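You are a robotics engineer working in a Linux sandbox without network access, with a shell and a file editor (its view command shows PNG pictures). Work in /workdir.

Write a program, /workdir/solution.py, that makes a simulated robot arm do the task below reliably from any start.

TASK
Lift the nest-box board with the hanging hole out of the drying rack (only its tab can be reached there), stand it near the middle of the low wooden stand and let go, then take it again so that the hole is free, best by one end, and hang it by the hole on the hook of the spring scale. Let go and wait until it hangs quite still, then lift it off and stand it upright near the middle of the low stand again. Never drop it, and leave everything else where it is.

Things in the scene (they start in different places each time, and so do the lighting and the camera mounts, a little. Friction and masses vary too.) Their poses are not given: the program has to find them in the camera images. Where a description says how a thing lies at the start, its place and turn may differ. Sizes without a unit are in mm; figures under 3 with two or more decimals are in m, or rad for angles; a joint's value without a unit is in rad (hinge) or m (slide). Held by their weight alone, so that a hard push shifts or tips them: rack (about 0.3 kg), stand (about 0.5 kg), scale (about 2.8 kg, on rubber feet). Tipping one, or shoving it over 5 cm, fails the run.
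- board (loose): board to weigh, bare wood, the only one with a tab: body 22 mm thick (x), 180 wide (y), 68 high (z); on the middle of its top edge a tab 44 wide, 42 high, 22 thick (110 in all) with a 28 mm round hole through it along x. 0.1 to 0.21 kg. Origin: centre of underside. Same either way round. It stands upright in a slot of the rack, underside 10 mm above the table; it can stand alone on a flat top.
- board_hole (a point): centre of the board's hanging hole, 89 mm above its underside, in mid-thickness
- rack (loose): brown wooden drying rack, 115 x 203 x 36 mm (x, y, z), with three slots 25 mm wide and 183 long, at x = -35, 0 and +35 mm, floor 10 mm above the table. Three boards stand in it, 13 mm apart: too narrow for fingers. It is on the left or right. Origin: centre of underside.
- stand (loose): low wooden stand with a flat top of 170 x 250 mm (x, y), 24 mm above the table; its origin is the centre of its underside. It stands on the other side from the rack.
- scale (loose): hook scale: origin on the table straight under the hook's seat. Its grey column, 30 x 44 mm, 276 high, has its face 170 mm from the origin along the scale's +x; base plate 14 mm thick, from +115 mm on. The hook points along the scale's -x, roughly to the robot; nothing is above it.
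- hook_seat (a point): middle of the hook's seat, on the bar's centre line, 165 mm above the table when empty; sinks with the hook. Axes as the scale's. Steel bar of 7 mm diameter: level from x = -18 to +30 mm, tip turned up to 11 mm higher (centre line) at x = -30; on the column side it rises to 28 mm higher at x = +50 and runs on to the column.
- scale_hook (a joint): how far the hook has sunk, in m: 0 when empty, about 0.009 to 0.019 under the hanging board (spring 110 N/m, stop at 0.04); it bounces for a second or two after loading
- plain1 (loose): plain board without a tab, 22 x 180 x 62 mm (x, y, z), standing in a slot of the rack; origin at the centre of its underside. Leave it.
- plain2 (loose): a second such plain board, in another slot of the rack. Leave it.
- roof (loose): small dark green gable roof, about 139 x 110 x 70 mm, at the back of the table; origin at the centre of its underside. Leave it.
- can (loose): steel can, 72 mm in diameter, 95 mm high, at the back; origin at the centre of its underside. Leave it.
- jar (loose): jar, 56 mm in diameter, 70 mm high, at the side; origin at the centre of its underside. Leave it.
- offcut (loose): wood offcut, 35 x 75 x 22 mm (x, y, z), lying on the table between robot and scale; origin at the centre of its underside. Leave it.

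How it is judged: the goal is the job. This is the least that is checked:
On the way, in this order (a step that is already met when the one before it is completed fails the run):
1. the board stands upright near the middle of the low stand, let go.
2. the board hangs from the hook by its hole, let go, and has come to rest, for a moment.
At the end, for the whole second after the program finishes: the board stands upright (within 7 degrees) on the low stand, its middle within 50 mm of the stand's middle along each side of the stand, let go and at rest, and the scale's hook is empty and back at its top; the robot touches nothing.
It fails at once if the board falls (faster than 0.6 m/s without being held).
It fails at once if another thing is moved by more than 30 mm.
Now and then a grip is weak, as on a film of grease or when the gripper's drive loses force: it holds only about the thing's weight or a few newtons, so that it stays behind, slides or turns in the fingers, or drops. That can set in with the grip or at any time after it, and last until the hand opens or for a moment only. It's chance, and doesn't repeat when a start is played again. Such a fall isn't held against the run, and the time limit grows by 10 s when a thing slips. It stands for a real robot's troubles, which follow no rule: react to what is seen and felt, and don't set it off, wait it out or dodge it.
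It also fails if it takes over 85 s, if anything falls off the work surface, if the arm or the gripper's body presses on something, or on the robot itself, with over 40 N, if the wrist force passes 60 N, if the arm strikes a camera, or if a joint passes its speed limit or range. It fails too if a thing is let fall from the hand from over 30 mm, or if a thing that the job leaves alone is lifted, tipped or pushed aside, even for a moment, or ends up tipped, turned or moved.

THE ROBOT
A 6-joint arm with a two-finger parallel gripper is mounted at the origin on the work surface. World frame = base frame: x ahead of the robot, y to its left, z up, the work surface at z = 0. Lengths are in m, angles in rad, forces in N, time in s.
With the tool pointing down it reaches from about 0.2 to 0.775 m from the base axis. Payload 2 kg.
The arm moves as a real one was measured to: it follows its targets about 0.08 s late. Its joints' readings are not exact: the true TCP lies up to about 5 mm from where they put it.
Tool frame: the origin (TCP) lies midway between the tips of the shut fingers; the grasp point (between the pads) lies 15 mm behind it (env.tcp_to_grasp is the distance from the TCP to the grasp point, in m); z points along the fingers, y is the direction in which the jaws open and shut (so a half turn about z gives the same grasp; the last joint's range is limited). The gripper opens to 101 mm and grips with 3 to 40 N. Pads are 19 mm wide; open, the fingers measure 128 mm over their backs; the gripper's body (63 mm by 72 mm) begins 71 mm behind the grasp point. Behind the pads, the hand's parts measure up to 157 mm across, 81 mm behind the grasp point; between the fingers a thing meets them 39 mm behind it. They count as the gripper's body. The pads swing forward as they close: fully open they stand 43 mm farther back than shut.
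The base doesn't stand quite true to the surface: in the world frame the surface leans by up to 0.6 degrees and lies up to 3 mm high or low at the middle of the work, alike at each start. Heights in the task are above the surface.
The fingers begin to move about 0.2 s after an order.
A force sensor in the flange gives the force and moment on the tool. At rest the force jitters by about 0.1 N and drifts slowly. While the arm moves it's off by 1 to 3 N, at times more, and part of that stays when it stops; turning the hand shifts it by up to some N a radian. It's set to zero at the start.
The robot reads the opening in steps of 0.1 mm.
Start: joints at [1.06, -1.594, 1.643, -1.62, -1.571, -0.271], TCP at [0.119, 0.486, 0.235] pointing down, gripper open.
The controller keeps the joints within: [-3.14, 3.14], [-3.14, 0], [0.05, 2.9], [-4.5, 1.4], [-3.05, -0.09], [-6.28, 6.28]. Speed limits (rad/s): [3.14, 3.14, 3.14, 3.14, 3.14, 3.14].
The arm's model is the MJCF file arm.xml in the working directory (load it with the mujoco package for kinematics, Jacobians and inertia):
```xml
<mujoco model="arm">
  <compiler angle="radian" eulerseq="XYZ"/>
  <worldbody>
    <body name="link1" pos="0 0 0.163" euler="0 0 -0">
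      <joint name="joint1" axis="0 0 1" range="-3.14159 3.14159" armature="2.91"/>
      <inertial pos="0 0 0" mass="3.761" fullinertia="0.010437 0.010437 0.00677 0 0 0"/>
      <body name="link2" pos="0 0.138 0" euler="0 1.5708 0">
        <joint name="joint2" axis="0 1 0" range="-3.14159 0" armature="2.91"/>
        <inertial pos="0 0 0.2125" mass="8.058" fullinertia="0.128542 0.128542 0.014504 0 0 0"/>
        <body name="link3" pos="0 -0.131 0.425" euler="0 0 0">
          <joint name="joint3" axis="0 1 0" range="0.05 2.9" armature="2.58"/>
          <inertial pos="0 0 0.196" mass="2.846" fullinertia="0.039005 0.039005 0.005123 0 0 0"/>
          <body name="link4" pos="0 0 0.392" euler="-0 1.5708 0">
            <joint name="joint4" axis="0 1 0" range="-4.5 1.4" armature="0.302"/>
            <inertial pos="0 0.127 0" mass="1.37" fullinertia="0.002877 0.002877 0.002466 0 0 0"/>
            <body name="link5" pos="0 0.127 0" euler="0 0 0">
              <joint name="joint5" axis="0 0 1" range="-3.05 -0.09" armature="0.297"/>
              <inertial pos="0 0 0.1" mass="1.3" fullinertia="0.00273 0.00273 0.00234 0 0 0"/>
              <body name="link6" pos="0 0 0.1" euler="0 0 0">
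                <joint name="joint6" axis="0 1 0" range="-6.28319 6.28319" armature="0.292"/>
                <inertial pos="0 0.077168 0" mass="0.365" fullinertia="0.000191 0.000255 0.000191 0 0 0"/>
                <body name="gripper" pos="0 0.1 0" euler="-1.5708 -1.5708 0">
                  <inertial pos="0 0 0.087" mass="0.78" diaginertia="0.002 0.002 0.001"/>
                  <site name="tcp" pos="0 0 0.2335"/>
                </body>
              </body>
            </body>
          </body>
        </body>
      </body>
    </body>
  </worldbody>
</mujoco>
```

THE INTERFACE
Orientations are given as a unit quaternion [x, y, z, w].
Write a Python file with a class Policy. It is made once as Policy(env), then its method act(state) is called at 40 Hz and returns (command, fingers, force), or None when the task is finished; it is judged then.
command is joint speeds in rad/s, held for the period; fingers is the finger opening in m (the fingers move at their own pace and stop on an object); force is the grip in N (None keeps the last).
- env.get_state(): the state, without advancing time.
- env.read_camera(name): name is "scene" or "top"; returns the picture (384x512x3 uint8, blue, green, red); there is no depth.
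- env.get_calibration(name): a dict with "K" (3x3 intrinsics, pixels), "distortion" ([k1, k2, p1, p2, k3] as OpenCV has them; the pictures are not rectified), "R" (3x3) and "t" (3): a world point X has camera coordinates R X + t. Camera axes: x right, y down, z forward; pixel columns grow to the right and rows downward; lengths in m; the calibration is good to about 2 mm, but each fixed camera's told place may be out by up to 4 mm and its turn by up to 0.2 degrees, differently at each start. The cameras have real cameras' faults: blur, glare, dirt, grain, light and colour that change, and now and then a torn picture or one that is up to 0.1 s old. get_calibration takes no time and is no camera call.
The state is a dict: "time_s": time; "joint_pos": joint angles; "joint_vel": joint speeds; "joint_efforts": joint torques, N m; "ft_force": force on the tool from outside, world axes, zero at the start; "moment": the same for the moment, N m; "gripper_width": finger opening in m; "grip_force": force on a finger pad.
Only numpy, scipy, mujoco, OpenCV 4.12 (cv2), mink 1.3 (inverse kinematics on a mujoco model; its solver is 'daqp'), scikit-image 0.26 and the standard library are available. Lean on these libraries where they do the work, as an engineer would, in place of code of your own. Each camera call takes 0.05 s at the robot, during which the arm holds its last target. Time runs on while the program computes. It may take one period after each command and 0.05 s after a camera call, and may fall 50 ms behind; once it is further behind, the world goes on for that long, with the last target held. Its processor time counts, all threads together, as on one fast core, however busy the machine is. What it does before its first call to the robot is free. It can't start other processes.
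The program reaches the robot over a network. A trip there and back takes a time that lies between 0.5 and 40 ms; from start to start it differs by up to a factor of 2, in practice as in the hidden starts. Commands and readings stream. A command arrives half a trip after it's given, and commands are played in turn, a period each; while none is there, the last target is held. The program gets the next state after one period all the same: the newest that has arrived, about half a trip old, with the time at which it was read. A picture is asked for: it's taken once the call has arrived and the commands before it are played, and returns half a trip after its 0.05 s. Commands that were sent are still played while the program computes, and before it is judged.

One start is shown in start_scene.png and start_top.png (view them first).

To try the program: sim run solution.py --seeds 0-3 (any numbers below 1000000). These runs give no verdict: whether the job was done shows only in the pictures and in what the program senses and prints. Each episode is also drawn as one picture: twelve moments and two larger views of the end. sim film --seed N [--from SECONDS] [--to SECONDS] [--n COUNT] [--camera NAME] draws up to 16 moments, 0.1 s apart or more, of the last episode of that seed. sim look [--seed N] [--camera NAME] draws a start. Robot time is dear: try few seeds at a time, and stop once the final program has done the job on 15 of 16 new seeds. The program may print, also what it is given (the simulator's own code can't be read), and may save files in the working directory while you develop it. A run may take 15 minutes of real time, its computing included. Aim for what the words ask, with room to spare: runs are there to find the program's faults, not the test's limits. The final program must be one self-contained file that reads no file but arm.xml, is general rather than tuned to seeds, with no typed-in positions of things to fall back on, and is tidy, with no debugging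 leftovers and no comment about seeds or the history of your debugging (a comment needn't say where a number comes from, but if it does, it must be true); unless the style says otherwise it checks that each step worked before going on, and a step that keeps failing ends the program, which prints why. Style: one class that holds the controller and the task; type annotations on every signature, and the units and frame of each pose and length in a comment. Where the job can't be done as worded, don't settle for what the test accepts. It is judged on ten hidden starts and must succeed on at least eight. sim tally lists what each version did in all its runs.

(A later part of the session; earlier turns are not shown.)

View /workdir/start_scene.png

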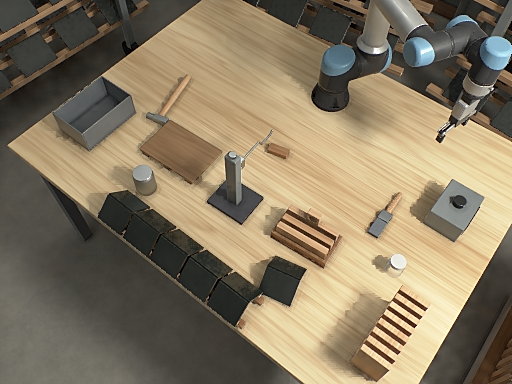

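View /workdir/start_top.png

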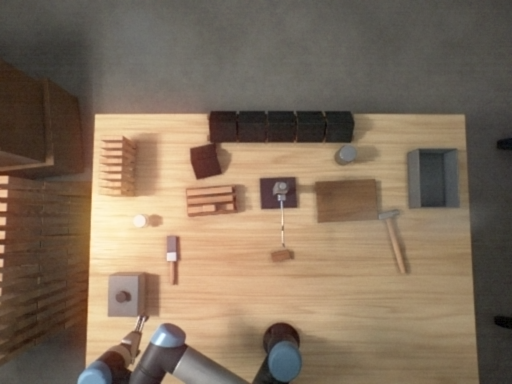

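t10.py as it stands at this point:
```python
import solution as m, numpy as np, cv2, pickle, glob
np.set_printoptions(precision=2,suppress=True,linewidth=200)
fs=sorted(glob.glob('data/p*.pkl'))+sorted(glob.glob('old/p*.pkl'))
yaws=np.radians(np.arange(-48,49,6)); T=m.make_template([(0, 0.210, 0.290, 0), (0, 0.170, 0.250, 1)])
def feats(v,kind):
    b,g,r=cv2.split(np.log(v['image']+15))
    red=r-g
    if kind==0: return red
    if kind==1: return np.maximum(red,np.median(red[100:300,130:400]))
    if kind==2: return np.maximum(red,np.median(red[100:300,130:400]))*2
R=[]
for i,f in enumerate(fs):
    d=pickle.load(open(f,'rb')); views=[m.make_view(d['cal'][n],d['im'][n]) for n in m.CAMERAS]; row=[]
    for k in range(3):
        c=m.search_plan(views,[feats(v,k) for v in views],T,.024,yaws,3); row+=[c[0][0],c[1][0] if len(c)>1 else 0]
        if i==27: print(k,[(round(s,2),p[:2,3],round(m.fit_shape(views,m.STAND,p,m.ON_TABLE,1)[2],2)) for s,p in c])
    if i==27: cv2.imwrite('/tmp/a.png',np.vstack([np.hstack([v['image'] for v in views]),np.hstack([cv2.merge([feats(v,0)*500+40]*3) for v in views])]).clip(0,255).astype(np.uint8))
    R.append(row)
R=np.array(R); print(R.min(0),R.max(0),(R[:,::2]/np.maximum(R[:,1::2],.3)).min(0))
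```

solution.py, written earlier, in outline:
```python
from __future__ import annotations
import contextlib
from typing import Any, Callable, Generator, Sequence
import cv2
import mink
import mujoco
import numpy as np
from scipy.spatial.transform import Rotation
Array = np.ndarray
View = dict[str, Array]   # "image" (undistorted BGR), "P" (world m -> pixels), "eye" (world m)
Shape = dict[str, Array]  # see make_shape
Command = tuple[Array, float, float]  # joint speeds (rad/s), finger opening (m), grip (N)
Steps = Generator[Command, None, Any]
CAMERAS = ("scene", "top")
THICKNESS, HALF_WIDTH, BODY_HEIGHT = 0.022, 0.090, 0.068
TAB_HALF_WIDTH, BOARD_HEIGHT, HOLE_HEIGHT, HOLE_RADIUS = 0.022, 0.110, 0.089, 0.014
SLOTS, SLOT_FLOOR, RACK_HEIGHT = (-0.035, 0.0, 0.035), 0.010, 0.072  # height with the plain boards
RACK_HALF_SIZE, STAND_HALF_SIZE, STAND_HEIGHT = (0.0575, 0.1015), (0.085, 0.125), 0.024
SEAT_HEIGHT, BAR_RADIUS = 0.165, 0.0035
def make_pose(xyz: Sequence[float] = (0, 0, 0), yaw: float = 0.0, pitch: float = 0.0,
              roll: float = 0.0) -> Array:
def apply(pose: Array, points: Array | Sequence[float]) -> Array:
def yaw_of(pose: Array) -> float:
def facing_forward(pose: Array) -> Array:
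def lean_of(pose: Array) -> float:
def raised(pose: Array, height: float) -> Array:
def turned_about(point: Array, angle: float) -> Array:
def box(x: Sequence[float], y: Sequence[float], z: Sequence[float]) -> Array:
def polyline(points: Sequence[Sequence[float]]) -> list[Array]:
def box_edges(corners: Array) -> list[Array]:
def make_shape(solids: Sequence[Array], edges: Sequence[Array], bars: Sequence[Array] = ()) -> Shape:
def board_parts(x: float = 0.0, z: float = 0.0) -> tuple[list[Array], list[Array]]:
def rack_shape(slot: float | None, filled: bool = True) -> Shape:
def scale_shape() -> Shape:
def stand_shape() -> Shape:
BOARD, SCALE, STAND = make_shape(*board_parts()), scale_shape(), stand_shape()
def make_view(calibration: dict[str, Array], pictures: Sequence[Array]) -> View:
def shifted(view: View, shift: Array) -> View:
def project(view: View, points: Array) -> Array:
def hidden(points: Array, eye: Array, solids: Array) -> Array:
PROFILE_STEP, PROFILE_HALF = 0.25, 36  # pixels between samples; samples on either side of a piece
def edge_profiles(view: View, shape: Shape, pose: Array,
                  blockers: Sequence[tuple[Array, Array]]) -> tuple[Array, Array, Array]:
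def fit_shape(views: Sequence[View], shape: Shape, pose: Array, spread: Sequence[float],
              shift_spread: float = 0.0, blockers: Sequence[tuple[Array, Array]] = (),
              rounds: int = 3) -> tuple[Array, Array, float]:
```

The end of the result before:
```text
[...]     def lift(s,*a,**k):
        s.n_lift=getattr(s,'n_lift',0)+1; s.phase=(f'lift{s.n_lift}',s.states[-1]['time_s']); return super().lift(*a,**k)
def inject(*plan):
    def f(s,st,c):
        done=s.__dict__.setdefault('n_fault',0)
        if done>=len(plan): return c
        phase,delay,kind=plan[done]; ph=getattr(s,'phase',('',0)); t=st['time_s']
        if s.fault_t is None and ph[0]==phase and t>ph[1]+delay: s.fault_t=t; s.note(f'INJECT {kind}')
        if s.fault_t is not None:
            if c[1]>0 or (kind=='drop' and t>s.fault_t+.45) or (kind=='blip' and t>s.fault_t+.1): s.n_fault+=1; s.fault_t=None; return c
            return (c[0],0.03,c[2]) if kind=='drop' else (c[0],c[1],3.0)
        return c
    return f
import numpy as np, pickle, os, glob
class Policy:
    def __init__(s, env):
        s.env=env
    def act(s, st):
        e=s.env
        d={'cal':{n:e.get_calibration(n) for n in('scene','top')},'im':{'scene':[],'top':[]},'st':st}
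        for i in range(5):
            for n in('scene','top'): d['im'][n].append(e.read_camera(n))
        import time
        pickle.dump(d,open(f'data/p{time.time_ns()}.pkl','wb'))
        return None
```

```bash
cd /workdir && cat > t10.py <<'E'
import solution as m, numpy as np, cv2, pickle, glob
np.set_printoptions(precision=3,suppress=True,linewidth=200)
out=[]
for i,f in enumerate(sorted(glob.glob('data/p*.pkl'))+sorted(glob.glob('old/p*.pkl'))):
    d=pickle.load(open(f,'rb')); views=[m.make_view(d['cal'][n],d['im'][n]) for n in m.CAMERAS]
    o=m.locate_fixtures(views); sx=(np.linalg.inv(o['rack'][0])@o['board'][0])[0,3]
    sc,ra,st=o['scale'][0],o['rack'][0],o['stand'][0]
    rel=np.linalg.inv(sc)@ra
    pts=m.apply(np.linalg.inv(ra)@sc,[(x,y,0) for x in(-.008,.003,.014) for y in np.linspace(-.09,.09,37)])
    gap=min(np.maximum(abs(pts[:,0]-x)-.011,abs(pts[:,1])-.09).min() for x in m.SLOTS if abs(x-sx)>.01)
    print(i,'scale',sc[:2,3],'%.0f'%np.degrees(m.yaw_of(sc)),'rack',ra[:2,3],'%.0f'%np.degrees(m.yaw_of(ra)),'rel',rel[:2,3],'%.0f'%np.degrees(m.yaw_of(rel)),'slot %.3f gap %.3f'%(sx,gap),'stand',st[:2,3],'q %.2f'%o['stand'][2])
    out.append((f,o))
pickle.dump(out,open('fix.pkl','wb'))
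E
python t10.py; ls -t data/r*.pkl | head -5
```

```text
0 scale [0.49  0.028] 26 rack [ 0.532 -0.239] 12 rel [-0.08  -0.258] -14 slot 0.035 gap 0.090 stand [0.491 0.323] q 1.15
1 scale [0.495 0.023] 15 rack [0.42  0.211] -12 rel [-0.025  0.201] -26 slot -0.035 gap 0.018 stand [ 0.425 -0.366] q 1.09
2 scale [ 0.516 -0.075] -0 rack [0.432 0.334] -16 rel [-0.086  0.409] -15 slot 0.035 gap 0.191 stand [ 0.442 -0.227] q 0.99
3 scale [ 0.538 -0.175] 15 rack [0.383 0.25 ] -7 rel [-0.043  0.451] -21 slot -0.035 gap 0.225 stand [ 0.423 -0.311] q 1.10
4 scale [0.48  0.102] -19 rack [0.587 0.306] 0 rel [0.035 0.227] 19 slot 0.035 gap 0.029 stand [ 0.573 -0.296] q 1.27
5 scale [ 0.537 -0.031] -3 rack [ 0.512 -0.23 ] 13 rel [-0.016 -0.2  ] 16 slot -0.035 gap 0.011 stand [0.475 0.36 ] q 1.13
6 scale [ 0.502 -0.046] -12 rack [0.485 0.372] -13 rel [-0.102  0.406] -1 slot 0.035 gap 0.224 stand [ 0.454 -0.179] q 0.94
7 scale [ 0.513 -0.013] -4 rack [0.493 0.286] 8 rel [-0.039  0.297] 12 slot 0.035 gap 0.119 stand [ 0.485 -0.296] q 1.01
8 scale [0.464 0.011] -2 rack [0.583 0.328] -5 rel [0.106 0.321] -3 slot 0.035 gap 0.145 stand [ 0.543 -0.261] q 0.91
9 scale [ 0.561 -0.041] -3 rack [ 0.559 -0.376] -5 rel [ 0.013 -0.335] -3 slot 0.035 gap 0.154 stand [0.556 0.219] q 1.11
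10 scale [ 0.455 -0.105] 5 rack [ 0.516 -0.339] -0 rel [ 0.042 -0.238] -5 slot 0.035 gap 0.053 stand [0.566 0.197] q 1.33
11 scale [0.462 0.008] -10 rack [0.399 0.302] 6 rel [-0.112  0.279] 16 slot -0.035 gap 0.120 stand [ 0.444 -0.258] q 0.95
12 scale [ 0.466 -0.006] 5 rack [0.486 0.316] 7 rel [0.047 0.32 ] 3 slot 0.035 gap 0.137 stand [ 0.512 -0.248] q 1.11
13 scale [ 0.526 -0.058] -12 rack [0.504 0.26 ] -16 rel [-0.085  0.307] -5 slot 0.035 gap 0.118 stand [ 0.505 -0.32 ] q 0.91
14 scale [ 0.55  -0.141] 0 rack [ 0.383 -0.275] 7 rel [-0.168 -0.134] 7 slot -0.035 gap 0.118 stand [0.391 0.253] q 0.85
15 scale [ 0.537 -0.063] 3 rack [ 0.505 -0.24 ] 11 rel [-0.041 -0.176] 8 slot -0.035 gap -0.001 stand [0.552 0.348] q 0.99
16 scale [0.484 0.007] -20 rack [0.617 0.175] -5 rel [0.068 0.203] 15 slot 0.000 gap 0.036 stand [ 0.592 -0.368] q 0.85
17 scale [0.471 0.006] -6 rack [0.39  0.366] 16 rel [-0.12   0.349] 22 slot -0.035 gap 0.192 stand [ 0.414 -0.209] q 0.73
18 scale [ 0.506 -0.019] -14 rack [ 0.451 -0.206] -10 rel [-0.009 -0.194] 4 slot -0.035 gap 0.012 stand [0.479 0.405] q 1.35
19 scale [ 0.477 -0.059] -29 rack [0.376 0.245] -14 rel [-0.236  0.217] 15 slot 0.000 gap 0.131 stand [ 0.352 -0.276] q 1.05
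20 scale [ 0.536 -0.026] 21 rack [0.627 0.279] 5 rel [0.193 0.254] -15 slot -0.035 gap 0.119 stand [ 0.609 -0.248] q 0.68
21 scale [ 0.439 -0.102] 9 rack [0.557 0.17 ] 3 rel [0.157 0.251] -6 slot -0.035 gap 0.113 stand [ 0.554 -0.356] q 0.80
22 scale [0.524 0.021] 10 rack [0.528 0.355] -10 rel [0.062 0.328] -20 slot 0.000 gap 0.150 stand [ 0.53  -0.183] q 0.80
23 scale [0.534 0.054] -8 rack [ 0.483 -0.275] -11 rel [-0.005 -0.333] -3 slot -0.035 gap 0.153 stand [0.516 0.239] q 0.95
24 scale [ 0.464 -0.102] -16 rack [ 0.589 -0.367] 9 rel [ 0.193 -0.22 ] 24 slot 0.035 gap 0.103 stand [0.598 0.185] q 1.12
25 scale [0.424 0.105] -19 rack [0.58  0.296] -11 rel [0.084 0.232] 8 slot 0.000 gap 0.044 stand [ 0.528 -0.243] q 0.90
26 scale [0.489 0.022] 18 rack [0.429 0.296] 17 rel [0.027 0.279] -1 slot 0.000 gap 0.100 stand [ 0.439 -0.31 ] q 1.21
27 scale [ 0.436 -0.129] 4 rack [0.427 0.283] 14 rel [0.022 0.412] 10 slot -0.035 gap 0.221 stand [ 0.448 -0.254] q 0.54
28 scale [0.466 0.079] -1 rack [ 0.503 -0.235] -3 rel [ 0.04  -0.314] -3 slot -0.000 gap 0.131 stand [0.543 0.317] q 1.13
29 scale [ 0.494 -0.069] 11 rack [ 0.423 -0.197] 14 rel [-0.095 -0.112] 2 slot -0.035 gap 0.042 stand [0.395 0.325] q 1.40
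30 scale [0.515 0.047] -1 rack [ 0.413 -0.223] -3 rel [-0.098 -0.272] -2 slot 0.000 gap 0.095 stand [0.389 0.31 ] q 1.39
31 scale [ 0.51  -0.055] -29 rack [0.46  0.233] 13 rel [-0.184  0.228] 42 slot 0.035 gap 0.130 stand [ 0.401 -0.325] q 1.07
32 scale [ 0.554 -0.06 ] -9 rack [ 0.541 -0.208] -12 rel [ 0.01  -0.148] -3 slot -0.000 gap 0.002 stand [0.523 0.061] q 0.28
33 scale [0.49  0.076] 19 rack [0.529 0.374] 11 rel [0.133 0.269] -8 slot 0.000 gap 0.104 stand [ 0.501 -0.219] q 0.85
34 scale [ 0.491 -0.012] -2 rack [ 0.477 -0.28 ] 13 rel [-0.005 -0.268] 15 slot 0.035 gap 0.077 stand [0.455 0.243] q 1.14
35 scale [0.535 0.001] -6 rack [0.585 0.293] -14 rel [0.017 0.296] -7 slot -0.035 gap 0.115 stand [ 0.607 -0.24 ] q 0.83
36 scale [0.451 0.008] 12 rack [0.522 0.357] -14 rel [0.142 0.326] -26 slot -0.035 gap 0.179 stand [ 0.498 -0.213] q 0.93
37 scale [ 0.434 -0.054] -18 rack [ 0.485 -0.358] 3 rel [ 0.141 -0.273] 21 slot 0.000 gap 0.127 stand [0.485 0.19 ] q 1.09
38 scale [ 0.503 -0.058] -13 rack [ 0.425 -0.317] -7 rel [-0.018 -0.27 ] 6 slot 0.035 gap 0.086 stand [0.478 0.266] q 1.06
39 scale [ 0.546 -0.056] -7 rack [0.572 0.17 ] -4 rel [-0.001  0.228] 3 slot -0.035 gap 0.048 stand [ 0.604 -0.367] q 0.72
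40 scale [0.521 0.042] 15 rack [ 0.428 -0.338] -9 rel [-0.19  -0.341] -25 slot -0.000 gap 0.215 stand [0.448 0.218] q 1.11
41 scale [0.552 0.009] -6 rack [0.403 0.284] 6 rel [-0.176  0.258] 12 slot -0.000 gap 0.109 stand [ 0.44  -0.272] q 1.04
42 scale [0.436 0.003] -11 rack [0.527 0.245] 10 rel [0.044 0.255] 21 slot -0.035 gap 0.075 stand [ 0.563 -0.351] q 0.87
43 scale [0.482 0.157] -17 rack [0.602 0.334] -12 rel [0.063 0.204] 5 slot -0.035 gap 0.047 stand [ 0.571 -0.229] q 0.94
44 scale [0.574 0.062] 38 rack [ 0.473 -0.22 ] -11 rel [-0.254 -0.16 ] -49 slot -0.035 gap 0.141 stand [0.469 0.381] q 0.80
45 scale [ 0.463 -0.126] 7 rack [0.409 0.233] -16 rel [-0.009  0.363] -23 slot 0.035 gap 0.153 stand [ 0.412 -0.301] q 0.92
46 scale [0.573 0.038] -7 rack [ 0.464 -0.214] -8 rel [-0.077 -0.263] -1 slot 0.000 gap 0.085 stand [0.521 0.34 ] q 0.93
47 scale [ 0.499 -0.018] -13 rack [ 0.565 -0.34 ] 13 rel [ 0.138 -0.298] 26 slot 0.035 gap 0.151 stand [0.578 0.207] q 1.08
48 scale [0.524 0.01 ] -7 rack [0.46  0.386] -16 rel [-0.112  0.365] -8 slot -0.035 gap 0.164 stand [ 0.455 -0.209] q 0.89
data/r1799227544829140831.pkl
data/r1799227543101781383.pkl
data/r1799227506655581286.pkl
```

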